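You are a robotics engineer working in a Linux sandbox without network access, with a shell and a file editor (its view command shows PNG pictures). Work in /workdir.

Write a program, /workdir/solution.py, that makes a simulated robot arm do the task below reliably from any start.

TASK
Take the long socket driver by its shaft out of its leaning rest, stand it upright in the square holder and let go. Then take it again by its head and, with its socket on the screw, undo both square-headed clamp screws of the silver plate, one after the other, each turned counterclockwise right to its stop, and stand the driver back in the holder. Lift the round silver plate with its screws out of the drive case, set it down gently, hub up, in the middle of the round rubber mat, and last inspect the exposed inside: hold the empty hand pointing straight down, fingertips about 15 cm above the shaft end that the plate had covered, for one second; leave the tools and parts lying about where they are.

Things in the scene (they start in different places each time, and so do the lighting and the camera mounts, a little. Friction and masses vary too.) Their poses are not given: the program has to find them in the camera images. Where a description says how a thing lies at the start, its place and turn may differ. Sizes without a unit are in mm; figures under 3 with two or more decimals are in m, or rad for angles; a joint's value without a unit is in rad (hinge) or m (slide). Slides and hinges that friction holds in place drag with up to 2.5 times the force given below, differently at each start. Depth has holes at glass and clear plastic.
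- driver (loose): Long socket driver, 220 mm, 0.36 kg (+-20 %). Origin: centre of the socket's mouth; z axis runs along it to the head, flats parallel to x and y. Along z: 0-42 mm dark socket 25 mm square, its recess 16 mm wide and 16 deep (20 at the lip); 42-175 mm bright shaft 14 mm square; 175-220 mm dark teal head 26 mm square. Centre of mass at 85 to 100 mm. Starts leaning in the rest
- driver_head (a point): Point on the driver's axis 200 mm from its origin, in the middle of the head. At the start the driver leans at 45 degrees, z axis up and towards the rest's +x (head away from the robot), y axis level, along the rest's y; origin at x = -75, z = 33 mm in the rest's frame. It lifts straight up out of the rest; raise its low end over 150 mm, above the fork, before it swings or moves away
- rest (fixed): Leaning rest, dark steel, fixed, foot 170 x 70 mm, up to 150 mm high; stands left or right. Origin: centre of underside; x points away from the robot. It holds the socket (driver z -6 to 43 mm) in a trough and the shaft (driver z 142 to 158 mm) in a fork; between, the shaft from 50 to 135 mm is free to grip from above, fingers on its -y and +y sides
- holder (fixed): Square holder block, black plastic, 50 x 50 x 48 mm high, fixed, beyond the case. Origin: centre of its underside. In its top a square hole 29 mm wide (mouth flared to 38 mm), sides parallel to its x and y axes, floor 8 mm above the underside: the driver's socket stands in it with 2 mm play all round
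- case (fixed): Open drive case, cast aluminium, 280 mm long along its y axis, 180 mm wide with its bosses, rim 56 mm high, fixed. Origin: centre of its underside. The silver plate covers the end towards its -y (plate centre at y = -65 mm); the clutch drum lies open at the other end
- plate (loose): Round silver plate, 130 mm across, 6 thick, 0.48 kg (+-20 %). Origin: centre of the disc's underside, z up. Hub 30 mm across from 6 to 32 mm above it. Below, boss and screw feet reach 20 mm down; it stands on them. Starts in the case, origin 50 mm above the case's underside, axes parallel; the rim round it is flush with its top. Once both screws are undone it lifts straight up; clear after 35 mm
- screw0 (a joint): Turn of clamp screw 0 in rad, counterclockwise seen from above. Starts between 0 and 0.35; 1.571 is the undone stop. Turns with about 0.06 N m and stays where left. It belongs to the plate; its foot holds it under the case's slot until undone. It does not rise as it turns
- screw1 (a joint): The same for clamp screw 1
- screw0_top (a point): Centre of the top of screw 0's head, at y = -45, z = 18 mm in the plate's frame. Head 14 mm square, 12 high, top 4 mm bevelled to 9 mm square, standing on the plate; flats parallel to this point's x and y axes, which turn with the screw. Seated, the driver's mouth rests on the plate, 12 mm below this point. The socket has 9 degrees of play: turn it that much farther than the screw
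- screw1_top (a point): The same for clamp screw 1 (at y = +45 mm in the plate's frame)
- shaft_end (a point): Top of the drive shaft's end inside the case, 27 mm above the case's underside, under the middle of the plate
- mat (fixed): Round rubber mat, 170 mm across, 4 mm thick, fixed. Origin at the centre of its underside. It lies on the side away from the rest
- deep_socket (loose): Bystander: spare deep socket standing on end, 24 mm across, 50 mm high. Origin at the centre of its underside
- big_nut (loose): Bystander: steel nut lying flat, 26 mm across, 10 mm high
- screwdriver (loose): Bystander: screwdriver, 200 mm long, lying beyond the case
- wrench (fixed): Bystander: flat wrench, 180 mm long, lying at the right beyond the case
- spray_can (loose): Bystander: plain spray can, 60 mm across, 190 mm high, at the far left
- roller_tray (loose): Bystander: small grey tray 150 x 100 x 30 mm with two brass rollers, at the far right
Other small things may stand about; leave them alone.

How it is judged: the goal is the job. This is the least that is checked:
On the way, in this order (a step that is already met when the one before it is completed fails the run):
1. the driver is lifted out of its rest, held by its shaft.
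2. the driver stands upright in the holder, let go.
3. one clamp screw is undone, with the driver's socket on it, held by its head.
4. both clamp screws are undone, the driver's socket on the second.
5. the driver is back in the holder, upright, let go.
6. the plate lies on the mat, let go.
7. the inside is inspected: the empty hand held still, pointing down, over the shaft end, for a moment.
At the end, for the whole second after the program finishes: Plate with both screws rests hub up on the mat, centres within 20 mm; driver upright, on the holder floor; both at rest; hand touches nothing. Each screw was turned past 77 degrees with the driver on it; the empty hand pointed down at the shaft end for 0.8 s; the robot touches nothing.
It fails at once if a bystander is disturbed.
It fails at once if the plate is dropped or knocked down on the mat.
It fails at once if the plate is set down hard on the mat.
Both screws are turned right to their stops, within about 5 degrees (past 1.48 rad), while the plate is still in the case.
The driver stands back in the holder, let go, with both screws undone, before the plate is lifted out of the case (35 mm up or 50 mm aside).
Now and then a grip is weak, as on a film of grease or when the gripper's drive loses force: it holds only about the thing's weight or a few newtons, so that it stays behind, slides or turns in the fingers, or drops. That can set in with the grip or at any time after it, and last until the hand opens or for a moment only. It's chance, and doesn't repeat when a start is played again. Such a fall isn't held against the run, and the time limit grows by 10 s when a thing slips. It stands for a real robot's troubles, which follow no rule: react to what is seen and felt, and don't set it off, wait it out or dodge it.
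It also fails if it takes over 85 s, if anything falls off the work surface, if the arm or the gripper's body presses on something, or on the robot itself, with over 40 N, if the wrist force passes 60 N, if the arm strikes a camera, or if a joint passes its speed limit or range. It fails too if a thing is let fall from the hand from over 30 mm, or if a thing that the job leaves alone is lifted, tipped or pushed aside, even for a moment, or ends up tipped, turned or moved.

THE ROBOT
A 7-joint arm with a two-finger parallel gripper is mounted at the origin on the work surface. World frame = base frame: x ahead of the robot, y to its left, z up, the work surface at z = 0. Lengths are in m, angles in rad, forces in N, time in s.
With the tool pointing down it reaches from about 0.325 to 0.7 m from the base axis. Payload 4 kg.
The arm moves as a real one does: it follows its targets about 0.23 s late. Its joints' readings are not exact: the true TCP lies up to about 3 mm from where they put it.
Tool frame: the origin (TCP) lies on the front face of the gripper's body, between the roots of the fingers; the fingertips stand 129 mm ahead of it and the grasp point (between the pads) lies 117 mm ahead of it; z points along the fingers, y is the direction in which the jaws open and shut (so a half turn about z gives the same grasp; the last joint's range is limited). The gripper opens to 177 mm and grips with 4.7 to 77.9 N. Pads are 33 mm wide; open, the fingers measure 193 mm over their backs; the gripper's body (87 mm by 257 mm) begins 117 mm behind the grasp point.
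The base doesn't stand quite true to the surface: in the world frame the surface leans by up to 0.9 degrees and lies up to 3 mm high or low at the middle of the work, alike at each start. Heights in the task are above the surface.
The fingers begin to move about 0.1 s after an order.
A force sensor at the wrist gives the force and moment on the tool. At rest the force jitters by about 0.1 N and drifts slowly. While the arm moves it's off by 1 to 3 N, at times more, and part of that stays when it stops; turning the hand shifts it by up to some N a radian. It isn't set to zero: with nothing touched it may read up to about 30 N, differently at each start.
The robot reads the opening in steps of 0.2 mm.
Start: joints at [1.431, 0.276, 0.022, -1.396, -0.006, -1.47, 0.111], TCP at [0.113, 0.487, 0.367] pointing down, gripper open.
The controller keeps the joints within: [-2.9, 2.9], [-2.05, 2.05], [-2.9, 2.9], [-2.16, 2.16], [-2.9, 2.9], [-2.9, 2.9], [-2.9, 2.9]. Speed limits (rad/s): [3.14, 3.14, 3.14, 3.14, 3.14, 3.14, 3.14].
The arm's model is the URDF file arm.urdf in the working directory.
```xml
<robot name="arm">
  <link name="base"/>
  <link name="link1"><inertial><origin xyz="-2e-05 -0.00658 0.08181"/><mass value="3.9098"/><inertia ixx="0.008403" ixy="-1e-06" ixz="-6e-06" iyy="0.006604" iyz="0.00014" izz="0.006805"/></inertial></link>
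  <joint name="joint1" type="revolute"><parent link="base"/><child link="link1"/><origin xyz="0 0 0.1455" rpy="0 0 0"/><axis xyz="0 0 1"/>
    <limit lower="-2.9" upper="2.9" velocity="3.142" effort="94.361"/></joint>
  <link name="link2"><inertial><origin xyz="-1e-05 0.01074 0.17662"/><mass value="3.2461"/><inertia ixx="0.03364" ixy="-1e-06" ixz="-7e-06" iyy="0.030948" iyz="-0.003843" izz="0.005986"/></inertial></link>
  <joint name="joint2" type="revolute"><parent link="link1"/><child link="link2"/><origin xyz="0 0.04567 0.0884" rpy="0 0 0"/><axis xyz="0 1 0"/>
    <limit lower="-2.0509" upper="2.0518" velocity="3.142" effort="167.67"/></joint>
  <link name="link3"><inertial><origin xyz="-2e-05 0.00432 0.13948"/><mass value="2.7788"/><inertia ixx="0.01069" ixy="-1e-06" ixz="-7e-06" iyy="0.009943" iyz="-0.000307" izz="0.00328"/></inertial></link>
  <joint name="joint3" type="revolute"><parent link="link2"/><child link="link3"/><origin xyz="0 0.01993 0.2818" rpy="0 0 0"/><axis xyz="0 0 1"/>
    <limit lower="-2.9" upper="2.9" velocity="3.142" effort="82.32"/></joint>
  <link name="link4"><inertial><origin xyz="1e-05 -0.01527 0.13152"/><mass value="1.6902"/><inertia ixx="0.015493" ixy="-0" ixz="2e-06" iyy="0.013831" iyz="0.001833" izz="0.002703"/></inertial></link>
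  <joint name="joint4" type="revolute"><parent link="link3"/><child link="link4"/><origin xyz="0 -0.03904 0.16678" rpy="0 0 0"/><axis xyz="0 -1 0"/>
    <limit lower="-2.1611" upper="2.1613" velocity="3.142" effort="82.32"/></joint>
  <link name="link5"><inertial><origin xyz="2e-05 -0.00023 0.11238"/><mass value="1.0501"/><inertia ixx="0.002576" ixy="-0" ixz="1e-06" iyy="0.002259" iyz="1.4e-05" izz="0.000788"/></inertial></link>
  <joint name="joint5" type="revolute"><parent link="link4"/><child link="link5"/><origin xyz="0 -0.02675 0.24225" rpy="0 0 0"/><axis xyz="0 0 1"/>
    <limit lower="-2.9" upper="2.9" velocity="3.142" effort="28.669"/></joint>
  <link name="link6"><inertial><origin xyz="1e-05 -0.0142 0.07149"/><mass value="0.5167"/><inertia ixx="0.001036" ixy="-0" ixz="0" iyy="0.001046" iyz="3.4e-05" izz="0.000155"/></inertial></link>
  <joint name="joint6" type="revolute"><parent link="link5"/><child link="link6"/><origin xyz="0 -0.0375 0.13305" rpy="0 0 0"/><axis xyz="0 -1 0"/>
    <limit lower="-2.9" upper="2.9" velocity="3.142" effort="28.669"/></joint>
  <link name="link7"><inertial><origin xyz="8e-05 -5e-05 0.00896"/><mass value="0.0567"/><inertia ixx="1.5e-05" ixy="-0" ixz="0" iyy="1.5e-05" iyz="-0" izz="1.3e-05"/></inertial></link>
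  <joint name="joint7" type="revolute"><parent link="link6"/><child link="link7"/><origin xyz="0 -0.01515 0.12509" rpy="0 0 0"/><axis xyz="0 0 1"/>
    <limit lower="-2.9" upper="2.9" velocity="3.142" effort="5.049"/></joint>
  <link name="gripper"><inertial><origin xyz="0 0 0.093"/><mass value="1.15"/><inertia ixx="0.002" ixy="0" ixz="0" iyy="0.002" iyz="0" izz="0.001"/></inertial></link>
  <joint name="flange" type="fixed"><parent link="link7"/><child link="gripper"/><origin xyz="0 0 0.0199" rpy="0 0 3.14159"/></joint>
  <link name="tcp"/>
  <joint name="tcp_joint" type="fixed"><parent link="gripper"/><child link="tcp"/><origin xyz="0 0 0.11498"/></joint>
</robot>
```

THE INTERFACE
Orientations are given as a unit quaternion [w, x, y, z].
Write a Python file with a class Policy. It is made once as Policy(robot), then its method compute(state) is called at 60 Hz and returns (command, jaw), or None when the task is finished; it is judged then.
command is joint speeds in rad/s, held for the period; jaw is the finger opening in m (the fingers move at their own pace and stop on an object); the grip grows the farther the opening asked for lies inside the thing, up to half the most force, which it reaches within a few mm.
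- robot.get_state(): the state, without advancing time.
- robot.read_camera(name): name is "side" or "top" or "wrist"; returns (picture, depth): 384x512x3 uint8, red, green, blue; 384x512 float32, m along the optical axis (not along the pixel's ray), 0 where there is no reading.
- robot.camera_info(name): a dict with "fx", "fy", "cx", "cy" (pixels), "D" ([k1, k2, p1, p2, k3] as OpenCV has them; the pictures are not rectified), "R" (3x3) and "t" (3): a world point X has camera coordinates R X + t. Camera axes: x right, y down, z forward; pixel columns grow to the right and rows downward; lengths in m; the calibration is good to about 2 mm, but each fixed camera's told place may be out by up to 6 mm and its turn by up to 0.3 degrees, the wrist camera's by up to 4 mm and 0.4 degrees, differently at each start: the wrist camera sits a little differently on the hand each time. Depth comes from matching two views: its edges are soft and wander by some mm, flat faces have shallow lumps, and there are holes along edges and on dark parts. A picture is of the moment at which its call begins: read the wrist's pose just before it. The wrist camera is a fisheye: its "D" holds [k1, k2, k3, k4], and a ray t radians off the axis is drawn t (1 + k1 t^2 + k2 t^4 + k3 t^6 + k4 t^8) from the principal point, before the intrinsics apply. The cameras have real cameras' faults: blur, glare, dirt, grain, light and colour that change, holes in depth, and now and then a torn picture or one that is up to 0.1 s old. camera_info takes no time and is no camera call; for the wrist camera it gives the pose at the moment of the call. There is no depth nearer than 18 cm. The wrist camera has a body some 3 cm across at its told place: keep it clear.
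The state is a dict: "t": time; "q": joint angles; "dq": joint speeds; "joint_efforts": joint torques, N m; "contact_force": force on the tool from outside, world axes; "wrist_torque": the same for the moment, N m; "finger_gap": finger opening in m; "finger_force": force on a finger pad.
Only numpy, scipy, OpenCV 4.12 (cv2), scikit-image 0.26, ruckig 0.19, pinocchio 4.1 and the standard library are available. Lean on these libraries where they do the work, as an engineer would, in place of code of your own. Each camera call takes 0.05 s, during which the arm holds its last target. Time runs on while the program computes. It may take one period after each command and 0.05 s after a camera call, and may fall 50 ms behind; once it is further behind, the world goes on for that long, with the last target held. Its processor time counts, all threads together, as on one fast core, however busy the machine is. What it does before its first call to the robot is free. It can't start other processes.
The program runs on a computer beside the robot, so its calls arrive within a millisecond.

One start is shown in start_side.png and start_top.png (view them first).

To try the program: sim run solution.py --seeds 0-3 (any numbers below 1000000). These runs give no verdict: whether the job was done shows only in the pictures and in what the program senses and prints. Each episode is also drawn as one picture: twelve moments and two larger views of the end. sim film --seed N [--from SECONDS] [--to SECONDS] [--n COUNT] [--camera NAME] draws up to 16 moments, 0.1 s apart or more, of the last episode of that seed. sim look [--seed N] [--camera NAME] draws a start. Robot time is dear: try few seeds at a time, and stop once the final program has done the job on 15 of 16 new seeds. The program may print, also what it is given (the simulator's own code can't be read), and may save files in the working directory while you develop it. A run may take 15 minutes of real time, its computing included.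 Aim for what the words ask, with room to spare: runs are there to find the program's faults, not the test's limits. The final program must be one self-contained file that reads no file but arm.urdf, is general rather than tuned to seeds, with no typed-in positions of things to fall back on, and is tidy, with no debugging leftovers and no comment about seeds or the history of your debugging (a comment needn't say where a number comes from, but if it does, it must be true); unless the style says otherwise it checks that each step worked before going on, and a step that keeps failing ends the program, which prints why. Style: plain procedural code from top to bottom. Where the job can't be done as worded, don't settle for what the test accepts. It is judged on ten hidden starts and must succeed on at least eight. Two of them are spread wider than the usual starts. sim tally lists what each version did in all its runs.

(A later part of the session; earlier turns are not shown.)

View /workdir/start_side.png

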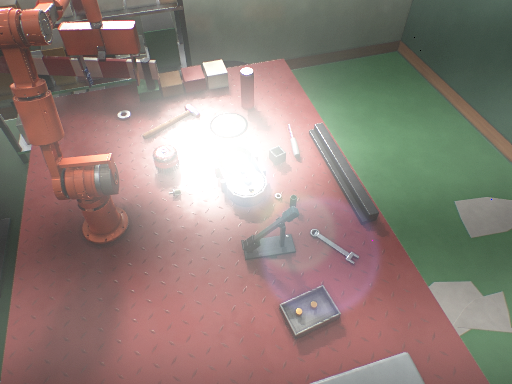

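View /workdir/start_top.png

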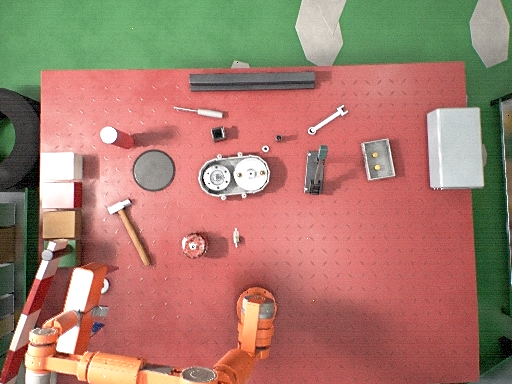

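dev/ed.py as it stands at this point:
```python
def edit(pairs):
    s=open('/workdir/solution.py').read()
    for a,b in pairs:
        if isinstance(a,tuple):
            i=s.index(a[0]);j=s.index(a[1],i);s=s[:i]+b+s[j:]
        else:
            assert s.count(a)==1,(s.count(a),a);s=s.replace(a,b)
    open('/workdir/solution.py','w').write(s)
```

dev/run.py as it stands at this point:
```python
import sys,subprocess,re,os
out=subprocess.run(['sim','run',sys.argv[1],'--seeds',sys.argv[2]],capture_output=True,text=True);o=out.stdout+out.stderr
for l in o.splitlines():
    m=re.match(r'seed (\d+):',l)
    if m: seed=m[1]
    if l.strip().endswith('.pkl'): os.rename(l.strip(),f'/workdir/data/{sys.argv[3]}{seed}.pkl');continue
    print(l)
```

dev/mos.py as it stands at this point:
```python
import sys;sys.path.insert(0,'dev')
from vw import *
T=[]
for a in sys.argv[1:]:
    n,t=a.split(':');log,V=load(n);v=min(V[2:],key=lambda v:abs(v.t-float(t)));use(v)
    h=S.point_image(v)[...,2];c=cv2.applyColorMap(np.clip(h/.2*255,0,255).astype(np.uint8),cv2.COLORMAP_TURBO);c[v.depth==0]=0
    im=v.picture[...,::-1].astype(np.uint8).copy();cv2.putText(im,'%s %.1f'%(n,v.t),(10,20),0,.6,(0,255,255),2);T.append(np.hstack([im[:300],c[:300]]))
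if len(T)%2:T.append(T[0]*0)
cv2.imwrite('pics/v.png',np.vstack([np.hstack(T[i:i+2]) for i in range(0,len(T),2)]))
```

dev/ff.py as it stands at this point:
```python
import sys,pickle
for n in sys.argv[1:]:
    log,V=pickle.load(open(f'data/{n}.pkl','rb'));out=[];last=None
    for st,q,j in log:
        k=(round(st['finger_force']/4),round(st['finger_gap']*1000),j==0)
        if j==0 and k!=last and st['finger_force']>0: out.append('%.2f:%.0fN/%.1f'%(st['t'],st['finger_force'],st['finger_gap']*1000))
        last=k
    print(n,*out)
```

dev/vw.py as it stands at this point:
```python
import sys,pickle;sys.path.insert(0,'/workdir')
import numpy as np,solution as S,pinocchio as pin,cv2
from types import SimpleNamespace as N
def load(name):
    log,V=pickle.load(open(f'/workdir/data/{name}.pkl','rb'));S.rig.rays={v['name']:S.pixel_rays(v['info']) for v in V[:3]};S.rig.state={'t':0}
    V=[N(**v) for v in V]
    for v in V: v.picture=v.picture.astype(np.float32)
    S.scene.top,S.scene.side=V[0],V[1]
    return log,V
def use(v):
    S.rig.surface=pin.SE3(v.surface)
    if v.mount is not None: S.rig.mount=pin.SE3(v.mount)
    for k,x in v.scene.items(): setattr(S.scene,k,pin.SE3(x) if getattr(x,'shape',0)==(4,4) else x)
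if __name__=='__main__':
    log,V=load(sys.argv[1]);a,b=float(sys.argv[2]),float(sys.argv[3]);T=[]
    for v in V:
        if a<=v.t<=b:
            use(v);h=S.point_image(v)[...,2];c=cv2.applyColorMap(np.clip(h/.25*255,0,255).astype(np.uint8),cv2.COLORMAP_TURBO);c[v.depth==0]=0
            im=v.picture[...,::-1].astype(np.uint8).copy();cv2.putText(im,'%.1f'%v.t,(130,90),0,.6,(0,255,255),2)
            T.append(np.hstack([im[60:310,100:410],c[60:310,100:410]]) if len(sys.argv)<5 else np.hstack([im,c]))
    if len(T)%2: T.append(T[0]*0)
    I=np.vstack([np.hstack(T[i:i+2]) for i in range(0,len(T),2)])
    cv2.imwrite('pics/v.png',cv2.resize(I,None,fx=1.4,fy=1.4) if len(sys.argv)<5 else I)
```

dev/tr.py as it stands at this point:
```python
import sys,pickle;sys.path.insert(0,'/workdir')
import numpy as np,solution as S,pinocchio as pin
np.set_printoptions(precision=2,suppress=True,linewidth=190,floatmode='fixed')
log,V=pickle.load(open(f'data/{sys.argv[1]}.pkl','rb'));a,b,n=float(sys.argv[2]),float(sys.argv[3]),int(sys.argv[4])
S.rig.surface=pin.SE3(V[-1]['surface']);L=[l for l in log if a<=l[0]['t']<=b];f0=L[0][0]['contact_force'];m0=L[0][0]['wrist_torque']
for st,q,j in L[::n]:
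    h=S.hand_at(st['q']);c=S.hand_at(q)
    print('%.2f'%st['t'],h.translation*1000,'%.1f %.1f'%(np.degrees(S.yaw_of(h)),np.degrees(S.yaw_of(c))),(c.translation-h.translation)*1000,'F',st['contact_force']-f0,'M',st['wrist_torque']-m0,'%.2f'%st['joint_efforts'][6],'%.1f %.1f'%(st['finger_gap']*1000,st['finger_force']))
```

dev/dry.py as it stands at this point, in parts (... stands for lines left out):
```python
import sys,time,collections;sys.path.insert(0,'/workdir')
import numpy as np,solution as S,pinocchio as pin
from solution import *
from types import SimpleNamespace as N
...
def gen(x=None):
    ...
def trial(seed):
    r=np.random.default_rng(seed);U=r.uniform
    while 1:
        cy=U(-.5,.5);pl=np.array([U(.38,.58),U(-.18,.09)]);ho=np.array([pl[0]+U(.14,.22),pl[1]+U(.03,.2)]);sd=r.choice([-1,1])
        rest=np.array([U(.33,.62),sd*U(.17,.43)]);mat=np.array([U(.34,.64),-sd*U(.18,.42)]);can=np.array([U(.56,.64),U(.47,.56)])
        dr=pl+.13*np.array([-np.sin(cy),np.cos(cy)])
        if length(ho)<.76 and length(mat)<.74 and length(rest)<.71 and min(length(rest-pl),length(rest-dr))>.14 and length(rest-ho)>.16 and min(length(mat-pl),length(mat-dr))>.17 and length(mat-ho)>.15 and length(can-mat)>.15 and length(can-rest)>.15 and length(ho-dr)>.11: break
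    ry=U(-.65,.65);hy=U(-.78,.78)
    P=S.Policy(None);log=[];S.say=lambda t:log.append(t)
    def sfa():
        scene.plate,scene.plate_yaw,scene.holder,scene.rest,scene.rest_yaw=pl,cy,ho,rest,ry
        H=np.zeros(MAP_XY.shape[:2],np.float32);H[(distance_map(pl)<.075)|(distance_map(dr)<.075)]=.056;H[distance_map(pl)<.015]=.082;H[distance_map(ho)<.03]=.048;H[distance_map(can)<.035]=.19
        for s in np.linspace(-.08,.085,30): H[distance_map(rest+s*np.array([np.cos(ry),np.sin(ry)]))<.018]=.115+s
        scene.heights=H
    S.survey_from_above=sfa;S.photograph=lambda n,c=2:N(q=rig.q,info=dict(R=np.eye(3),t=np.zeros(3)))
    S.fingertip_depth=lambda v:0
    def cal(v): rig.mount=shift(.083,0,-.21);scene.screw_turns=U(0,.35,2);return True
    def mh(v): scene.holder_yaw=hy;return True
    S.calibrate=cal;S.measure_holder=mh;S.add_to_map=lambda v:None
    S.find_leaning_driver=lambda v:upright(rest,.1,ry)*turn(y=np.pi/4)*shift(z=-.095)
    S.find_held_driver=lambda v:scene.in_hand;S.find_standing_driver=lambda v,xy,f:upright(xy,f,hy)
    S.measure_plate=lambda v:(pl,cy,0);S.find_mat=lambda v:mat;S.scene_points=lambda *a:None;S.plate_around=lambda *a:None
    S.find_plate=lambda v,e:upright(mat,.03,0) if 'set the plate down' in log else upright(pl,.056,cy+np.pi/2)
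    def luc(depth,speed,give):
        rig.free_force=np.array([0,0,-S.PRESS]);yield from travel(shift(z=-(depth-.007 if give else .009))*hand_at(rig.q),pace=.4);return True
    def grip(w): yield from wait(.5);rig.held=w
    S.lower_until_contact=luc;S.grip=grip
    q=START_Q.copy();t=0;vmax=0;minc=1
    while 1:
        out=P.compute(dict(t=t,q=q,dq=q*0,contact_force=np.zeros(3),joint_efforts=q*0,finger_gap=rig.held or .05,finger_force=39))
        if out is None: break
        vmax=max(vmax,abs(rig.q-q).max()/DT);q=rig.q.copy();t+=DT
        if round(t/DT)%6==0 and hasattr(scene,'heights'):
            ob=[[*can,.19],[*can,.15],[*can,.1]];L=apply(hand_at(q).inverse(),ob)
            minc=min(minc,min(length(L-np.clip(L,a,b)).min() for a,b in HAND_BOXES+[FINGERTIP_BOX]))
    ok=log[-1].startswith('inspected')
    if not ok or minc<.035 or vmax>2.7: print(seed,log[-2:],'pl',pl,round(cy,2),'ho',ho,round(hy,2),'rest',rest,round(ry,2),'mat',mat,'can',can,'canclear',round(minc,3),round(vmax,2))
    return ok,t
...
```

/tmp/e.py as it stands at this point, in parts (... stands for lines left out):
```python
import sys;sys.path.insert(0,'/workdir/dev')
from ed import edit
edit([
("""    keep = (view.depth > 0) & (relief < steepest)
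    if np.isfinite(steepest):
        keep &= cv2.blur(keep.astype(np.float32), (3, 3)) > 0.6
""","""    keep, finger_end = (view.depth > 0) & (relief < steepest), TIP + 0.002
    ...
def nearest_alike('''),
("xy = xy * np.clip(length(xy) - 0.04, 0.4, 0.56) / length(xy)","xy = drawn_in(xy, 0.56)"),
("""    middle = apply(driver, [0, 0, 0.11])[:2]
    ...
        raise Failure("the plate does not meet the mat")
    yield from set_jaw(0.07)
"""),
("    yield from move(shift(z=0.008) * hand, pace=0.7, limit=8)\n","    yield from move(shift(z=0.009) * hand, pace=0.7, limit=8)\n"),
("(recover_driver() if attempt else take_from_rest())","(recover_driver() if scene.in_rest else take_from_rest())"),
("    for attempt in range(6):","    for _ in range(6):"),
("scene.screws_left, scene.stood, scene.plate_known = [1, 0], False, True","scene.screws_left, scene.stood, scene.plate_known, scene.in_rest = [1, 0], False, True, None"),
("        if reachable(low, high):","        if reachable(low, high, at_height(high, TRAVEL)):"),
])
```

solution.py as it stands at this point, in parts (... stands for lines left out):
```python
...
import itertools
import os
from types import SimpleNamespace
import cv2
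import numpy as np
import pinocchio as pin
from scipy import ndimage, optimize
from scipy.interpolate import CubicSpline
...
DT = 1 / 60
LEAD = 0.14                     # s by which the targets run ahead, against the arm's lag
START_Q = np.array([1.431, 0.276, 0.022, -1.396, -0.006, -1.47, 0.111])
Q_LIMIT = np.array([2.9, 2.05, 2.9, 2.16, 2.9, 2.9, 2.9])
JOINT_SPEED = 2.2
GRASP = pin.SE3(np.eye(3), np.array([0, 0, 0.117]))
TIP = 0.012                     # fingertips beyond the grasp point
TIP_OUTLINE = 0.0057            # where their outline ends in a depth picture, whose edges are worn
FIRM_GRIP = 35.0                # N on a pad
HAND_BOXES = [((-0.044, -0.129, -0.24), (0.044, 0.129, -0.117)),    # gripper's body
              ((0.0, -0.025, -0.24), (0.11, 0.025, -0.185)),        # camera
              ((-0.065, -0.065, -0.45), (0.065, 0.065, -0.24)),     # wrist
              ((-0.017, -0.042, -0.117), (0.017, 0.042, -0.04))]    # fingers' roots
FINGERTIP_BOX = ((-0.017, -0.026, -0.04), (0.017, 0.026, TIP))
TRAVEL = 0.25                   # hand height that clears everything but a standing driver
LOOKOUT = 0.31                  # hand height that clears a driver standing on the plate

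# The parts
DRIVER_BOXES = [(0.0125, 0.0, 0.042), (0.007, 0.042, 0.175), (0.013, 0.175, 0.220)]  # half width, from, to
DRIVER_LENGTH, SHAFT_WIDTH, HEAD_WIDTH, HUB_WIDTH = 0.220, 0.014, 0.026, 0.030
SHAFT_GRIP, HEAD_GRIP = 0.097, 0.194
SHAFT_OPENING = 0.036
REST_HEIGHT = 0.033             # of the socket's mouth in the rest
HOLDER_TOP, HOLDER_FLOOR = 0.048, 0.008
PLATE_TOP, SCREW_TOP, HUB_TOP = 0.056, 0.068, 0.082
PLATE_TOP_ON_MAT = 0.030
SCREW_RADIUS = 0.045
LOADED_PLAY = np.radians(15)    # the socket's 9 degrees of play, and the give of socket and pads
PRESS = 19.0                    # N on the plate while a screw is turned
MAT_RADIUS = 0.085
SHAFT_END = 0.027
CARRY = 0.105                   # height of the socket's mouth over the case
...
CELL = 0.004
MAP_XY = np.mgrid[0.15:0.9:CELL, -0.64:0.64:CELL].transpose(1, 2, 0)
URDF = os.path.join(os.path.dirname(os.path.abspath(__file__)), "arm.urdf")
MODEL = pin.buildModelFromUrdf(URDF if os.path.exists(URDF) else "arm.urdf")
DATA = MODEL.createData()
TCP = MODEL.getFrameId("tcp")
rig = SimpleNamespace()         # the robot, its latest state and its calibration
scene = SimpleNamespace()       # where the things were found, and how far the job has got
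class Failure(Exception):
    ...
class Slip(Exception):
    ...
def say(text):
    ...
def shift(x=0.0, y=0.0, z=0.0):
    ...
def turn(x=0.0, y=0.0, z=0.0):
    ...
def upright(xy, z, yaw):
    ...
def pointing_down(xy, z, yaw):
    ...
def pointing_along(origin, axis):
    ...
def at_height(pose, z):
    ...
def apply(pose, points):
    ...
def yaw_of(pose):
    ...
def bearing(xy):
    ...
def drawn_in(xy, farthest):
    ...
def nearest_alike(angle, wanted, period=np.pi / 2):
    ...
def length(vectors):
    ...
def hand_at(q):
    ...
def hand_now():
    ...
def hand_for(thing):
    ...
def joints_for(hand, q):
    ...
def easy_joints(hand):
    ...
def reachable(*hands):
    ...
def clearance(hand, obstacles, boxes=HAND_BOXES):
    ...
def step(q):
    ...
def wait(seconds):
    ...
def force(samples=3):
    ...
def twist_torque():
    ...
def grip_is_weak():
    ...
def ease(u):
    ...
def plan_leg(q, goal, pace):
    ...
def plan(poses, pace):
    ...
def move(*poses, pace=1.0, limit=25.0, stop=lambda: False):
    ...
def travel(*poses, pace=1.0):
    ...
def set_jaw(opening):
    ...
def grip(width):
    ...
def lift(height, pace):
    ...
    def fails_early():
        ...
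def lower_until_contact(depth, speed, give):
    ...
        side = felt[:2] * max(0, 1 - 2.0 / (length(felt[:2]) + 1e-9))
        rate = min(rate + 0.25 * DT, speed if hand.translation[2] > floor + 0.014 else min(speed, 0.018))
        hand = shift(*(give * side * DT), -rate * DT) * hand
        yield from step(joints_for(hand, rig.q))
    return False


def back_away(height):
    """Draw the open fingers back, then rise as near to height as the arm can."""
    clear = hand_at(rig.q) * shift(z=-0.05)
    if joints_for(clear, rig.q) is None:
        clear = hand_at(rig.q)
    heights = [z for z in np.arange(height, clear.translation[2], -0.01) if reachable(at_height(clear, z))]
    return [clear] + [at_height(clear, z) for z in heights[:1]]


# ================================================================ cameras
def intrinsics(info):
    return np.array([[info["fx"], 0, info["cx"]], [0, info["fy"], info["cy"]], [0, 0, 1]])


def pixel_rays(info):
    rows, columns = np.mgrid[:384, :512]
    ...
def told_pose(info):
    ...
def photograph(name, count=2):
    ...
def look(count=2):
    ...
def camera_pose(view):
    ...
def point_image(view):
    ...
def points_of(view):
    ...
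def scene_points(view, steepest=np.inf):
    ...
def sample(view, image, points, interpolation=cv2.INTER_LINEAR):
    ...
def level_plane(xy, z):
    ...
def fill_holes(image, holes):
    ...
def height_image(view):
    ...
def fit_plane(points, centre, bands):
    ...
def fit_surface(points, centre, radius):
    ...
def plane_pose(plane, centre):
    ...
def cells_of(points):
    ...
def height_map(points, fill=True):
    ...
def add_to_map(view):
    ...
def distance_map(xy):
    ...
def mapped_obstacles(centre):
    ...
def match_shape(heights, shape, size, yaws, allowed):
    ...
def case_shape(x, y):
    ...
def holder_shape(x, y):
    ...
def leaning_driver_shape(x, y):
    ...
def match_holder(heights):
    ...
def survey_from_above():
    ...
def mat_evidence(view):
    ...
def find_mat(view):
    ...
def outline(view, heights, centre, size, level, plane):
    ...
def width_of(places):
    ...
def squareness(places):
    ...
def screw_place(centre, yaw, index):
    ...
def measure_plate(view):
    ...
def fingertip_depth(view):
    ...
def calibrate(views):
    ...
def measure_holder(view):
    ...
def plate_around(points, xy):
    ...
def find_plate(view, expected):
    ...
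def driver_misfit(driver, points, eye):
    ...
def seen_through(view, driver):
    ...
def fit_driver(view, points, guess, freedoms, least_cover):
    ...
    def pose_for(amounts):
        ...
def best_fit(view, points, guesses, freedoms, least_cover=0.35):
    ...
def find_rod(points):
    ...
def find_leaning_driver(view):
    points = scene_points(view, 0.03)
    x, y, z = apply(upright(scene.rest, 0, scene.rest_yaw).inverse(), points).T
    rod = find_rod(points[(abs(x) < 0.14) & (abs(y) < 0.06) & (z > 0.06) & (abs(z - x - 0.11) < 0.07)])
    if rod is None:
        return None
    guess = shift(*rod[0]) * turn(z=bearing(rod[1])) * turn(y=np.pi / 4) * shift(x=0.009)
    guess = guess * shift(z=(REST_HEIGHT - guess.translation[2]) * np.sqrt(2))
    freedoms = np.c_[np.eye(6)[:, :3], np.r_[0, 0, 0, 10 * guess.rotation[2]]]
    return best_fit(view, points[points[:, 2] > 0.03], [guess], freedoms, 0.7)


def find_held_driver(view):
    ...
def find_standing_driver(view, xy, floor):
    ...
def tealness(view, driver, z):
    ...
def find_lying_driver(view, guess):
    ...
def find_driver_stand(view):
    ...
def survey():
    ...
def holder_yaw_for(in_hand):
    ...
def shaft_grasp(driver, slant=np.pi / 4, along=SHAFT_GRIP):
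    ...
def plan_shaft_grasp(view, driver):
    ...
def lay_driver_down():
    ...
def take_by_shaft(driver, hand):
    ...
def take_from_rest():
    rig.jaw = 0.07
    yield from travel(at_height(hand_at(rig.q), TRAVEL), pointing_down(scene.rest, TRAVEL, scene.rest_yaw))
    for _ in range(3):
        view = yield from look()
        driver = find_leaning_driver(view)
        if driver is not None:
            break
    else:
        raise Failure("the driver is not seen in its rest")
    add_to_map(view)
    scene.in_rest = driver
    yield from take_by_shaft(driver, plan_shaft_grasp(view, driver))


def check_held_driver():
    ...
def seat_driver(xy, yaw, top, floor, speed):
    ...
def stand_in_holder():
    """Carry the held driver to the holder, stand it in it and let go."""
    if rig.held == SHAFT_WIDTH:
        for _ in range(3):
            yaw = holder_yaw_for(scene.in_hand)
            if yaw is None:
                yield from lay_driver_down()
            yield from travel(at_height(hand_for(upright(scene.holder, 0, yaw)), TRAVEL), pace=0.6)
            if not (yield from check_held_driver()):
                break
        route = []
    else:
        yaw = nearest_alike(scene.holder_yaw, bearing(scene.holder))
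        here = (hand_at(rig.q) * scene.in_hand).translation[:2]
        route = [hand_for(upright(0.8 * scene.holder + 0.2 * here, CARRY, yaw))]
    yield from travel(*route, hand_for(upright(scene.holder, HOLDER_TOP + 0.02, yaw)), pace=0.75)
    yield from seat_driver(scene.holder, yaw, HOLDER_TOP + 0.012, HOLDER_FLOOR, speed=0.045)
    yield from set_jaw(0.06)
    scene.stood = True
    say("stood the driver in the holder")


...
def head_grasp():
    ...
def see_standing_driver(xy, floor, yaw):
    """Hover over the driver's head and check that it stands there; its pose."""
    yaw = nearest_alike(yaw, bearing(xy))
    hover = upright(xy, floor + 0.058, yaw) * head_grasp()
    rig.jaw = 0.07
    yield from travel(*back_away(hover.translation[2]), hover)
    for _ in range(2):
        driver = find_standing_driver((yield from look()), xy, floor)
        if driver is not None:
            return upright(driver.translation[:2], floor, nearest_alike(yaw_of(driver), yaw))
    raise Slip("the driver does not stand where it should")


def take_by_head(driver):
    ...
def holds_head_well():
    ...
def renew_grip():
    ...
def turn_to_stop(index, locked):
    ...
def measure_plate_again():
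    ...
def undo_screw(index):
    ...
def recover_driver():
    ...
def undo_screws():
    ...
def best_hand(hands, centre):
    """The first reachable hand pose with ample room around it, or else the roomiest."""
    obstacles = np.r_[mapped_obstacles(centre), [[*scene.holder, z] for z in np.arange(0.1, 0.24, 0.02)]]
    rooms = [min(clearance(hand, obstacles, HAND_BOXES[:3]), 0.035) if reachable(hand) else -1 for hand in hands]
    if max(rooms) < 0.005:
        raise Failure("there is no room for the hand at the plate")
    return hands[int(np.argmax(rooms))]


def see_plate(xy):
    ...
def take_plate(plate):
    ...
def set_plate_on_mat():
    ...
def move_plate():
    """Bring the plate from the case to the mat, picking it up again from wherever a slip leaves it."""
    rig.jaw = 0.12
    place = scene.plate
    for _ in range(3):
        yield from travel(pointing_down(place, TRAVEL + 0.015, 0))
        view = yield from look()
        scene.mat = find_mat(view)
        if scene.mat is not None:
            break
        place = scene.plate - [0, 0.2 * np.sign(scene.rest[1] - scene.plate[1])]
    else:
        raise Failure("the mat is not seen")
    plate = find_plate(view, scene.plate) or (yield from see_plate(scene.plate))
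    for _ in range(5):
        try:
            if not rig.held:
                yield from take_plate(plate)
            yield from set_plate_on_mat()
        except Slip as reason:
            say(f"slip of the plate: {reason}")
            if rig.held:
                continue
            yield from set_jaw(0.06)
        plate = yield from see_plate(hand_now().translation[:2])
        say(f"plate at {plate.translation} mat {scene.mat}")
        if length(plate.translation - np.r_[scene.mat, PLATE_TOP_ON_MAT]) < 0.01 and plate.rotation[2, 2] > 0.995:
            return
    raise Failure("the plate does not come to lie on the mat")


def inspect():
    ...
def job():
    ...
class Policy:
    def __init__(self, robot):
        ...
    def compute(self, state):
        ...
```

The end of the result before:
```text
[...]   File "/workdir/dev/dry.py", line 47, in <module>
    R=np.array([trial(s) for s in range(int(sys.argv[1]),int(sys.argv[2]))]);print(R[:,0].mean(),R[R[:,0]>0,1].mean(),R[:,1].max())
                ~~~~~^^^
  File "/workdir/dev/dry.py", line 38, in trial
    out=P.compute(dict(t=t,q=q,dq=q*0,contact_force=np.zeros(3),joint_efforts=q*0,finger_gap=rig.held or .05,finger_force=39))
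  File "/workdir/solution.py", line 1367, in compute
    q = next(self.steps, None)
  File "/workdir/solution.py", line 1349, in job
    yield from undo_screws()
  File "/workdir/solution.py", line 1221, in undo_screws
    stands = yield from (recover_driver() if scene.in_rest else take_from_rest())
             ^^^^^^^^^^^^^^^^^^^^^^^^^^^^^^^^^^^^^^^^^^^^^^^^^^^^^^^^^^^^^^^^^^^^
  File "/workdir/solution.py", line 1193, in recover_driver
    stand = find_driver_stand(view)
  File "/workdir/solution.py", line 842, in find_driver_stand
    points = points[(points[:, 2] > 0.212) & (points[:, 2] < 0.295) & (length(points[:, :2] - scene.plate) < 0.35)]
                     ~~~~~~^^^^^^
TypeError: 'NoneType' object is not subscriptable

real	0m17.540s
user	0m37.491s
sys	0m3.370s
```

```bash
cd /workdir; python - <<'E'
s=open('dev/dry.py').read()
s=s.replace("    S.lower_until_contact=luc;","""    def lay():
        ob=mapped_obstacles(scene.holder);o=[]
        for yaw in scene.holder_yaw + np.pi / 2 * np.arange(-1, 2):
            low, high = (upright(scene.holder, z, yaw) * scene.in_hand.inverse() for z in (0, HOLDER_TOP + 0.02))
            o.append((int(np.degrees(yaw)),reachable(low),reachable(high),reachable(at_height(high,TRAVEL)),round(float(clearance(low,ob)),3)))
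        raise Failure(str(o))
    S.lay_driver_down=lay
    S.lower_until_contact=luc;""")
open('dev/dry.py','w').write(s)
E
for i in 0 1 2 3; do python dev/dry.py $((i*100)) $((i*100+100)) > /tmp/d$i 2>&1 & done; wait; cat /tmp/d[0-3]
```

```text
69 ['holding the driver by its shaft', 'stopped: [(-91, True, True, False, 0.086), (-1, False, False, True, 0.083), (88, True, False, False, 0.076)]'] pl [ 0.559 -0.101] 0.22 ho [ 0.737 -0.022] -0.03 rest [0.581 0.307] 0.06 mat [ 0.569 -0.401] can [0.596 0.516] canclear 0.083 2.2
71 ['holding the driver by its shaft', 'stopped: [(-79, True, True, False, 0.032), (10, False, False, True, 0.071), (100, False, False, False, 0.072)]'] pl [ 0.573 -0.037] -0.09 ho [0.739 0.125] 0.18 rest [0.477 0.286] 0.35 mat [ 0.529 -0.305] can [0.607 0.483] canclear 0.148 2.21
98 ['holding the driver by its shaft', 'stopped: [(-99, True, True, False, 0.098), (-9, False, False, True, 0.017), (80, True, True, False, 0.06)]'] pl [ 0.55  -0.161] 0.44 ho [ 0.714 -0.116] -0.16 rest [ 0.411 -0.182] -0.33 mat [0.427 0.275] can [0.572 0.472] canclear 0.3 2.21
0.97 55.28109965635553 58.49999999999796
175 ['holding the driver by its shaft', 'stopped: [(-64, True, True, True, 0.0), (25, False, False, True, 0.032), (115, True, True, False, 0.107)]'] pl [ 0.458 -0.057] 0.27 ho [0.655 0.136] 0.44 rest [0.515 0.275] -0.2 mat [ 0.35  -0.381] can [0.564 0.489] canclear 0.094 2.22
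190 ['holding the driver by its shaft', 'stopped: [(-90, True, False, False, 0.061), (0, False, False, True, 0.075), (89, True, True, False, 0.074)]'] pl [ 0.573 -0.004] 0.12 ho [0.737 0.045] -0.01 rest [0.469 0.296] -0.18 mat [ 0.357 -0.356] can [0.566 0.532] canclear 0.123 2.21
0.98 55.40493197278725 57.749999999998
238 ['holding the driver by its shaft', 'stopped: [(-74, True, True, False, 0.011), (15, False, False, True, 0.052), (105, False, False, False, 0.095)]'] pl [0.532 0.065] 0.5 ho [0.723 0.166] 0.27 rest [0.542 0.374] -0.42 mat [ 0.418 -0.185] can [0.619 0.529] canclear 0.051 2.2
0.99 55.40673400673213 57.28333333333136
341 ['holding the driver by its shaft', 'stopped: [(-89, False, False, False, 0.089), (0, False, False, True, 0.089), (90, True, True, False, 0.086)]'] pl [ 0.553 -0.019] -0.12 ho [0.75  0.105] 0.01 rest [ 0.585 -0.303] 0.49 mat [0.484 0.36 ] can [0.606 0.484] canclear 0.254 2.2
368 ['holding the driver by its shaft', 'stopped: [(-115, True, True, False, 0.076), (-25, False, False, True, 0.059), (64, True, True, True, 0.0)]'] pl [ 0.484 -0.098] -0.13 ho [ 0.645 -0.053] -0.45 rest [ 0.486 -0.243] 0.29 mat [0.569 0.26 ] can [0.61 0.5 ] canclear 0.351 2.21
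0.98 55.295748299317864 56.74999999999806
```

```bash
cd /workdir; cat > /tmp/e.py <<'E'
import sys;sys.path.insert(0,'/workdir/dev')
from ed import edit
edit([
("reachable(low, high, at_height(high, TRAVEL)):","reachable(low, at_height(high, LOW_TRAVEL)):"),
("LOOKOUT = 0.31 ","LOW_TRAVEL = 0.205              # hand height at which a driver held by its shaft clears the case\nLOOKOUT = 0.31 "),
("            yield from travel(at_height(hand_for(upright(scene.holder, 0, yaw)), TRAVEL), pace=0.6)\n",
"            yield from travel(highest(at_height(hand_for(upright(scene.holder, 0, yaw)), LOW_TRAVEL), TRAVEL), pace=0.6)\n"),
(("def back_away(height):","# ================================================================ cameras"),'''def highest(hand, height):
    """A hand pose raised as near to height as the arm can reach."""
    raised = (at_height(hand, z) for z in np.arange(height, hand.translation[2], -0.01))
    return next((pose for pose in raised if reachable(pose)), hand)


def back_away(height):
    """The route that draws the open fingers back and then rises towards height."""
    clear = hand_at(rig.q) * shift(z=-0.05)
    if joints_for(clear, rig.q) is None:
        clear = hand_at(rig.q)
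    return [clear, highest(clear, height)] if clear.translation[2] < height - 0.005 else [clear]


'''),
("    scene.in_rest = driver\n","""    head = distance_map(apply(driver, [0, 0, HEAD_GRIP])[:2]) < 0.045
    scene.heights[head] = np.minimum(scene.heights[head], REST_TOP)
    scene.in_rest = driver
"""),
("REST_HEIGHT = 0.033             # of the socket's mouth in the rest","REST_MOUTH, REST_TOP = 0.033, 0.150     # heights of the socket's mouth in the rest, and of its fork"),
("(REST_HEIGHT - guess","(REST_MOUTH - guess"),
])
E
python /tmp/e.py; python - <<'E'
s=open('/workdir/dev/dry.py').read()
s=s.replace("    ok=log[-1]","""    ok=log[-1]""").replace("        if round(t/DT)%6==0","""        if log and log[-1].startswith('stood') and round(t/DT)%3==0:
            L=apply(hand_at(q).inverse(),[[ho[0]+a,ho[1]+b,z] for z in (.185,.2,.215,.228) for a,b in ((.013,0),(-.013,0),(0,.013),(0,-.013))])
            c=min([length(L-np.clip(L,a,b)).min() for a,b in HAND_BOXES[:3]]+[length(L-np.clip(L,(-.017,min(s*.03,s*.05),-.117),(.017,max(s*.03,s*.05),TIP))).min() for s in (1,-1)]*int(rig.jaw>.055));mind=min(mind,c)
        if round(t/DT)%6==0""").replace("minc=1\n","minc=1;mind=1\n").replace("minc<.035","minc<.035 or mind<.008").replace("round(vmax,2))","round(vmax,2),'drv',round(mind,3))")
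open('/workdir/dev/dry.py','w').write(s)
E
for i in 0 1 2 3; do python dev/dry.py $((i*100)) $((i*100+100)) > /tmp/d$i 2>&1 & done; wait; cat /tmp/d[0-3] | cut -c1-330 | head -50
```

```text
14 ['plate at [0.48  0.317 0.03 ] mat [0.48  0.317]', 'inspected the inside of the case'] pl [0.452 0.01 ] 0.33 ho [0.661 0.149] 0.37 rest [ 0.551 -0.356] 0.19 mat [0.48  0.317] can [0.62  0.476] canclear 0.081 2.24 drv 0.002
69 ['holding the driver by its shaft', 'stopped: [(-91, True, True, False, 0.095), (-1, False, False, True, 0.083), (88, True, False, False, 0.076)]'] pl [ 0.559 -0.101] 0.22 ho [ 0.737 -0.022] -0.03 rest [0.581 0.307] 0.06 mat [ 0.569 -0.401] can [0.596 0.516] canclear 0.083 2.2 drv 1
71 ['holding the driver by its shaft', 'stopped: [(-79, True, True, False, 0.066), (10, False, False, True, 0.071), (100, False, False, False, 0.072)]'] pl [ 0.573 -0.037] -0.09 ho [0.739 0.125] 0.18 rest [0.477 0.286] 0.35 mat [ 0.529 -0.305] can [0.607 0.483] canclear 0.148 2.21 drv 1
98 ['plate at [0.427 0.275 0.03 ] mat [0.427 0.275]', 'inspected the inside of the case'] pl [ 0.55  -0.161] 0.44 ho [ 0.714 -0.116] -0.16 rest [ 0.411 -0.182] -0.33 mat [0.427 0.275] can [0.572 0.472] canclear 0.113 2.23 drv 0.006
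0.98 55.226530612243046 56.89999999999805
175 ['holding the driver by its shaft', 'stopped: [(-64, True, True, True, 0.001), (25, False, False, True, 0.046), (115, True, True, False, 0.107)]'] pl [ 0.458 -0.057] 0.27 ho [0.655 0.136] 0.44 rest [0.515 0.275] -0.2 mat [ 0.35  -0.381] can [0.564 0.489] canclear 0.094 2.22 drv 1
190 ['holding the driver by its shaft', 'stopped: [(-90, True, False, False, 0.089), (0, False, False, True, 0.075), (89, True, True, False, 0.074)]'] pl [ 0.573 -0.004] 0.12 ho [0.737 0.045] -0.01 rest [0.469 0.296] -0.18 mat [ 0.357 -0.356] can [0.566 0.532] canclear 0.123 2.21 drv 1
0.98 55.372789115644395 57.749999999998
233 ['plate at [0.403 0.298 0.03 ] mat [0.403 0.298]', 'inspected the inside of the case'] pl [ 0.496 -0.15 ] -0.41 ho [ 0.671 -0.095] -0.03 rest [ 0.334 -0.268] 0.38 mat [0.403 0.298] can [0.63  0.544] canclear 0.227 2.24 drv 0.006
238 ['plate at [ 0.418 -0.185  0.03 ] mat [ 0.418 -0.185]', 'inspected the inside of the case'] pl [0.532 0.065] 0.5 ho [0.723 0.166] 0.27 rest [0.542 0.374] -0.42 mat [ 0.418 -0.185] can [0.619 0.529] canclear 0.051 2.25 drv 0.006
289 ['plate at [ 0.381 -0.379  0.03 ] mat [ 0.381 -0.379]', 'inspected the inside of the case'] pl [ 0.399 -0.1  ] 0.34 ho [0.555 0.082] 0.75 rest [0.372 0.186] -0.55 mat [ 0.381 -0.379] can [0.567 0.531] canclear 0.268 2.27 drv 0.004
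1.0 55.3741666666648 57.28333333333136
341 ['holding the driver by its shaft', 'stopped: [(-89, False, False, False, 0.089), (0, False, False, True, 0.089), (90, True, True, False, 0.086)]'] pl [ 0.553 -0.019] -0.12 ho [0.75  0.105] 0.01 rest [ 0.585 -0.303] 0.49 mat [0.484 0.36 ] can [0.606 0.484] canclear 0.254 2.2 drv 1
0.99 55.28737373737187 56.74999999999806
```

```bash
cd /workdir; sed -i 's/^LOW_TRAVEL = 0.205              # .*/LOW_TRAVEL = 0.17               # hand height at which a driver held by its shaft clears the holder/' solution.py; sed -i 's/;mind=min(mind,c)/;where=(len(log),round(t,1),rig.jaw,hand_at(q).translation,np.degrees(yaw_of(hand_at(q))).round()) if c<mind else where;mind=min(mind,c)/; s/minc=1;mind=1/minc=1;mind=1;where=0/; s/round(mind,3))/round(mind,3),where)/' dev/dry.py;for i in 0 1 2 3; do python dev/dry.py $((i*100)) $((i*100+100)) > /tmp/d$i 2>&1 & done; wait; cat /tmp/d[0-3] | cut -c1-400 | head -50
```

```text
14 ['plate at [0.48  0.317 0.03 ] mat [0.48  0.317]', 'inspected the inside of the case'] pl [0.452 0.01 ] 0.33 ho [0.661 0.149] 0.37 rest [ 0.551 -0.356] 0.19 mat [0.48  0.317] can [0.62  0.476] canclear 0.081 2.24 drv 0.002 (3, 17.3, 0.07, array([0.667, 0.132, 0.202]), np.float64(65.0))
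69 ['plate at [ 0.569 -0.401  0.03 ] mat [ 0.569 -0.401]', 'inspected the inside of the case'] pl [ 0.559 -0.101] 0.22 ho [ 0.737 -0.022] -0.03 rest [0.581 0.307] 0.06 mat [ 0.569 -0.401] can [0.596 0.516] canclear 0.083 2.24 drv 0.004 (3, 17.0, 0.07, array([ 0.737, -0.004,  0.199]), np.float64(-47.0))
71 ['holding the driver by its shaft', 'stopped: [(-79, True, True, False, 0.066), (10, False, False, True, 0.071), (100, False, False, False, 0.072)]'] pl [ 0.573 -0.037] -0.09 ho [0.739 0.125] 0.18 rest [0.477 0.286] 0.35 mat [ 0.529 -0.305] can [0.607 0.483] canclear 0.148 2.21 drv 1 0
98 ['plate at [0.427 0.275 0.03 ] mat [0.427 0.275]', 'inspected the inside of the case'] pl [ 0.55  -0.161] 0.44 ho [ 0.714 -0.116] -0.16 rest [ 0.411 -0.182] -0.33 mat [0.427 0.275] can [0.572 0.472] canclear 0.113 2.23 drv 0.006 (3, 17.1, 0.07, array([ 0.717, -0.093,  0.219]), np.float64(-67.0))
0.99 55.220538720536865 56.89999999999805
175 ['plate at [ 0.35  -0.381  0.03 ] mat [ 0.35  -0.381]', 'inspected the inside of the case'] pl [ 0.458 -0.057] 0.27 ho [0.655 0.136] 0.44 rest [0.515 0.275] -0.2 mat [ 0.35  -0.381] can [0.564 0.489] canclear 0.094 2.26 drv 0.002 (3, 17.2, 0.07, array([0.661, 0.122, 0.202]), np.float64(64.0))
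190 ['plate at [ 0.357 -0.356  0.03 ] mat [ 0.357 -0.356]', 'inspected the inside of the case'] pl [ 0.573 -0.004] 0.12 ho [0.737 0.045] -0.01 rest [0.469 0.296] -0.18 mat [ 0.357 -0.356] can [0.566 0.532] canclear 0.123 2.25 drv 0.005 (3, 17.5, 0.07, array([0.737, 0.026, 0.202]), np.float64(48.0))
1.0 55.375166666664796 57.749999999998
233 ['plate at [0.403 0.298 0.03 ] mat [0.403 0.298]', 'inspected the inside of the case'] pl [ 0.496 -0.15 ] -0.41 ho [ 0.671 -0.095] -0.03 rest [ 0.334 -0.268] 0.38 mat [0.403 0.298] can [0.63  0.544] canclear 0.227 2.24 drv 0.006 (3, 17.3, 0.07, array([ 0.67 , -0.117,  0.213]), np.float64(54.0))
238 ['plate at [ 0.418 -0.185  0.03 ] mat [ 0.418 -0.185]', 'inspected the inside of the case'] pl [0.532 0.065] 0.5 ho [0.723 0.166] 0.27 rest [0.542 0.374] -0.42 mat [ 0.418 -0.185] can [0.619 0.529] canclear 0.051 2.25 drv 0.006 (3, 16.4, 0.07, array([0.718, 0.183, 0.22 ]), np.float64(-26.0))
289 ['plate at [ 0.381 -0.379  0.03 ] mat [ 0.381 -0.379]', 'inspected the inside of the case'] pl [ 0.399 -0.1  ] 0.34 ho [0.555 0.082] 0.75 rest [0.372 0.186] -0.55 mat [ 0.381 -0.379] can [0.567 0.531] canclear 0.268 2.27 drv 0.004 (3, 18.4, 0.07, array([0.567, 0.069, 0.218]), np.float64(87.0))
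1.0 55.3741666666648 57.28333333333136
341 ['plate at [0.484 0.36  0.03 ] mat [0.484 0.36 ]', 'inspected the inside of the case'] pl [ 0.553 -0.019] -0.12 ho [0.75  0.105] 0.01 rest [ 0.585 -0.303] 0.49 mat [0.484 0.36 ] can [0.606 0.484] canclear 0.094 2.27 drv 0.005 (3, 17.0, 0.07, array([0.751, 0.086, 0.204]), np.float64(47.0))
389 ['plate at [ 0.501 -0.372  0.03 ] mat [ 0.501 -0.372]', 'inspected the inside of the case'] pl [ 0.486 -0.066] -0.49 ho [ 0.679 -0.024] 0.13 rest [0.334 0.371] 0.06 mat [ 0.501 -0.372] can [0.636 0.48 ] canclear 0.228 2.29 drv 0.002 (3, 18.5, 0.07, array([ 0.681, -0.042,  0.194]), np.float64(52.0))
1.0 55.28933333333147 56.74999999999806
```

```bash
cd /workdir; python - <<'E'
import sys;sys.path.insert(0,'/workdir/dev')
from ed import edit
edit([("    rig.jaw = 0.07\n    yield from travel(*back_away(hover","    rig.jaw = 0.12\n    yield from travel(*back_away(hover"),
("[[*scene.holder, z] for z in np.arange(0.1, 0.24, 0.02)]]","standing]"),
("""    obstacles = np.r_[mapped_obstacles(centre), standing]""","""    standing = apply(upright(scene.holder, HOLDER_FLOOR, scene.holder_yaw),
                     list(itertools.product((-0.015, 0.015), (-0.015, 0.015), np.linspace(0.1, DRIVER_LENGTH, 7))))
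    obstacles = np.r_[mapped_obstacles(centre), standing]"""),
])
s=open('dev/dry.py').read().replace("s*.03,s*.05","s*rig.jaw/2,s*(rig.jaw/2+.02)");open('dev/dry.py','w').write(s)
E
for i in 0 1 2 3; do python dev/dry.py $((i*100)) $((i*100+100)) > /tmp/d$i 2>&1 & done; wait; cat /tmp/d[0-3] | cut -c1-400 | head; echo '{"closeup":0,"drops":[["holding the plate",-0.0,1.6]]}' > dev/inject.json; python dev/run.py dev/logged.py 17,21,22,23 L | grep -v "plate in hand\|at its stop\|measured\|turned"
```

```text
71 ['holding the driver by its shaft', 'stopped: [(-79, True, True, False, 0.066), (10, False, False, True, 0.071), (100, False, False, False, 0.072)]'] pl [ 0.573 -0.037] -0.09 ho [0.739 0.125] 0.18 rest [0.477 0.286] 0.35 mat [ 0.529 -0.305] can [0.607 0.483] canclear 0.148 2.21 drv 1 0
0.99 55.216835016833166 56.89999999999805
1.0 55.34999999999815 57.749999999998
1.0 55.35283333333146 57.28333333333136
1.0 55.261333333331464 56.74999999999806
seed 17: ran (63.05 s, 0.63 s of it while the program computed)
  peaks (forces smoothed over 0.04 s; joint_speed as a share of its limit): {'wrist_N': 16.77, 'joint_speed': 0.72}
  printed:
     11.7 s  slip of the driver: the grip is weak
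     15.4 s  the driver lies at [ 0.3521 -0.2498  0.0338] [ 0.7018 -0.0728  0.7087]
     18.6 s  holding the driver by its shaft
     24.4 s  stood the driver in the holder
     28.9 s  holding the driver by its head
     30.7 s  plate moved [-1.5943  0.6441] 0.2
     47.5 s  stood the driver in the holder
     53.8 s  holding the plate
       INJECT drop at 54.5
     55.0 s  slip of the plate: it slid out of the fingers
     61.5 s  stopped: the plate is not seen lying hub up
seed 21: ran (63.08 s, 0.3 s of it while the program computed)
  peaks (forces smoothed over 0.04 s; joint_speed as a share of its limit): {'wrist_N': 17.11, 'joint_speed': 0.73}
  printed:
     12.1 s  holding the driver by its shaft
     17.9 s  stood the driver in the holder
     22.4 s  holding the driver by its head
     39.8 s  stood the driver in the holder
     46.0 s  holding the plate
       INJECT drop at 47.0
     47.5 s  slip of the plate: it slid out of the fingers
     49.3 s  plate at [0.4084 0.2417 0.0242] mat [0.39  0.396]
     52.6 s  holding the plate
     56.9 s  set the plate down
     58.5 s  plate at [0.3879 0.395  0.0279] mat [0.39  0.396]
     61.7 s  inspected the inside of the case
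seed 22: ran (54.78 s, 0.58 s of it while the program computed)
  peaks (forces smoothed over 0.04 s; joint_speed as a share of its limit): {'wrist_N': 19.53, 'joint_speed': 0.73}
  printed:
     11.9 s  holding the driver by its shaft
     14.1 s  the driver has shifted in the fingers, its mouth by 6 mm
     18.7 s  stood the driver in the holder
     23.3 s  holding the driver by its head
     40.4 s  stood the driver in the holder
     46.7 s  holding the plate
       INJECT drop at 48.0
     48.5 s  slip of the plate: it slid out of the fingers
     50.5 s  plate at [ 0.4104 -0.3729  0.0311] mat [ 0.418 -0.368]
     53.4 s  inspected the inside of the case
seed 23: ran (62.73 s, 0.29 s of it while the program computed)
  peaks (forces smoothed over 0.04 s; joint_speed as a share of its limit): {'wrist_N': 18.42, 'joint_speed': 0.72}
  printed:
     12.2 s  holding the driver by its shaft
     18.1 s  stood the driver in the holder
     22.7 s  holding the driver by its head
     40.1 s  stood the driver in the holder
     46.3 s  holding the plate
       INJECT drop at 46.8
     47.3 s  slip of the plate: it slid out of the fingers
     49.1 s  plate at [0.4939 0.0982 0.0661] mat [0.376 0.28 ]
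     52.3 s  holding the plate
     56.8 s  set the plate down
     58.3 s  plate at [0.374  0.28   0.0293] mat [0.376 0.28 ]
     61.4 s  inspected the inside of the case
seed 17 drawn, picture: /workdir/pics/film_52_17.png
seed 21 drawn, picture: /workdir/pics/film_52_21.png
seed 22 drawn, picture: /workdir/pics/film_52_22.png
seed 23 drawn, picture: /workdir/pics/film_52_23.png
4 run
```

```bash
cd /workdir; python dev/mos.py L17:56.8 L17:58.5 L22:14.1 L22:15.5; python dev/ff.py L22 L17; cat > dev/t13.py <<'E'
import sys,time;sys.path.insert(0,'dev')
from vw import *
from solution import *
np.set_printoptions(precision=2,suppress=True)
for n in (22,20):
    log,V=load(f'L{n}')
    for v in V[7:10]:
        if v.gap<.02: use(v);d=scene.in_hand.actInv(find_held_driver(v));print(n,v.t,d.translation*1000,np.degrees(pin.log3(d.rotation)))
E
python dev/t13.py; python dev/tr.py L22 10.3 12 5 | cut -c1-140
```

View /workdir/pics/v.png

```text
L22 10.84:0N/17.5 10.86:2N/14.3 10.88:39N/13.9 12.99:33N/13.9 13.01:28N/13.9 13.03:25N/13.9 13.04:39N/13.9 22.52:41N/25.9 45.37:2N/30.2 45.38:39N/29.2
L17 11.09:1N/17.5 11.11:1N/14.3 11.12:39N/13.9 11.32:22N/13.9 11.34:13N/13.9 11.36:9N/13.9 17.47:2N/14.3 17.48:39N/13.9 28.12:40N/25.9 52.42:1N/30.2 52.43:39N/29.2
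22 14.1083 [ 1.19 -0.   -5.4 ] [ 0.   -0.63 -0.  ]
22 15.0667 [0.14 0.   0.48] [ 0.   -0.04 -0.  ]
22 16.1333 [-0.04 -0.   -0.43] [ 0.   -0.04 -0.  ]
20 14.225 [ 5.66 -0.    0.32] [-0.   -2.38 -0.  ]
20 15.225 [ 0.08  0.   -0.34] [-0.   -0.02  0.  ]
20 16.3083 [-0.2  -0.   -0.09] [-0.    0.07  0.  ]
10.31 [516.07 166.42 124.28] 10.8 10.9 [ -0.66  -0.41 -15.68] F [0.00 0.00 0.00] M [0.00 0.00 0.00] -0.15 35.9 0.0
10.39 [515.41 166.44 111.46] 10.9 10.9 [  0.00  -0.43 -11.57] F [ 0.73  1.42 -4.70] M [-0.01  0.01 -0.01] -0.08 35.9 0.0
10.47 [514.83 166.34 101.13] 10.9 10.9 [ 0.59 -0.32 -3.69] F [ 0.36  1.35 -3.67] M [0.00 0.00 0.01] -0.05 35.9 0.0
10.56 [514.74 166.40  96.88] 10.9 10.9 [ 0.67 -0.39  0.55] F [-0.14  1.06 -3.51] M [ 0.03  0.02 -0.02] -0.05 35.9 0.0
10.64 [515.33 166.46  96.73] 10.9 10.9 [ 0.09 -0.45  0.70] F [ 0.21  0.84 -2.47] M [ 0.00 -0.00  0.00] -0.06 35.9 0.0
10.72 [515.35 166.46  96.72] 10.9 10.9 [ 0.07 -0.44  0.71] F [ 0.27  0.84 -2.41] M [ 0.02 -0.01 -0.01] -0.07 35.3 0.0
10.81 [515.34 166.43  96.71] 10.9 10.9 [ 0.07 -0.42  0.73] F [ 0.08  0.77 -2.63] M [ 0.00  0.00 -0.01] -0.09 23.7 0.0
10.89 [515.52 165.69  96.76] 10.5 10.9 [-0.11  0.32  0.67] F [ 0.43 -0.72 -4.05] M [-0.24 -0.08 -0.01] -0.17 13.9 38.9
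10.97 [515.52 165.86  96.76] 10.7 10.9 [-0.11  0.16  1.40] F [-0.02  1.09 -3.36] M [ 0.10  0.03 -0.01] -0.16 13.9 38.9
11.06 [515.52 165.86  96.75] 10.7 10.9 [-0.11  0.15  5.76] F [ 0.36  1.16 -3.41] M [ 0.07  0.03 -0.03] -0.18 13.9 38.9
11.14 [514.61 165.42  97.96] 10.8 10.9 [ 0.80  0.59 14.35] F [ 1.71  1.80 -8.27] M [ 0.04 -0.09 -0.01] -0.14 13.9 38.9
11.22 [512.81 164.55 106.19] 10.8 10.9 [ 2.60  1.47 21.53] F [ 0.32  1.25 -8.09] M [-0.00  0.02  0.01] -0.15 13.9 38.9
11.31 [513.28 164.59 121.13] 10.8 10.9 [ 2.13  1.43 26.58] F [-0.46  0.38 -7.31] M [ 0.02 -0.02  0.02] -0.15 13.9 38.9
11.39 [514.81 165.25 140.66] 10.8 10.9 [ 0.61  0.77 29.73] F [ 1.62  1.70 -7.39] M [ 0.06 -0.16 -0.00] -0.15 13.9 38.9
11.47 [515.06 165.28 163.49] 10.8 10.9 [ 0.35  0.74 29.93] F [ 1.18 -1.09 -8.23] M [-0.01 -0.01  0.01] -0.16 13.9 38.9
11.56 [515.35 165.35 187.20] 10.8 10.9 [ 0.06  0.66 27.20] F [ 1.78  0.30 -8.52] M [ 0.01 -0.03  0.00] -0.15 13.9 38.9
11.64 [515.63 165.38 209.36] 10.8 10.9 [-0.21  0.63 21.92] F [ 0.69  1.31 -5.73] M [ 0.02 -0.02  0.01] -0.15 13.9 38.9
11.72 [515.82 165.37 227.64] 10.8 10.9 [-0.40  0.64 15.07] F [ 0.97  0.73 -4.83] M [ 0.02 -0.02 -0.00] -0.15 13.9 38.9
11.81 [515.94 165.35 240.48] 10.8 10.9 [-0.53  0.66  8.03] F [ 2.00 -0.35 -4.86] M [ 0.00 -0.04 -0.01] -0.15 13.9 38.9
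11.89 [515.79 165.42 247.51] 10.8 10.9 [-0.38  0.60  2.47] F [ 0.84  0.21 -4.36] M [-0.01 -0.02  0.01] -0.16 13.9 38.9
11.97 [515.50 165.66 249.85] 10.9 10.9 [-0.06  0.34  0.15] F [ 0.02  0.82 -5.61] M [ 0.02 -0.03  0.00] -0.15 13.9 38.9
```

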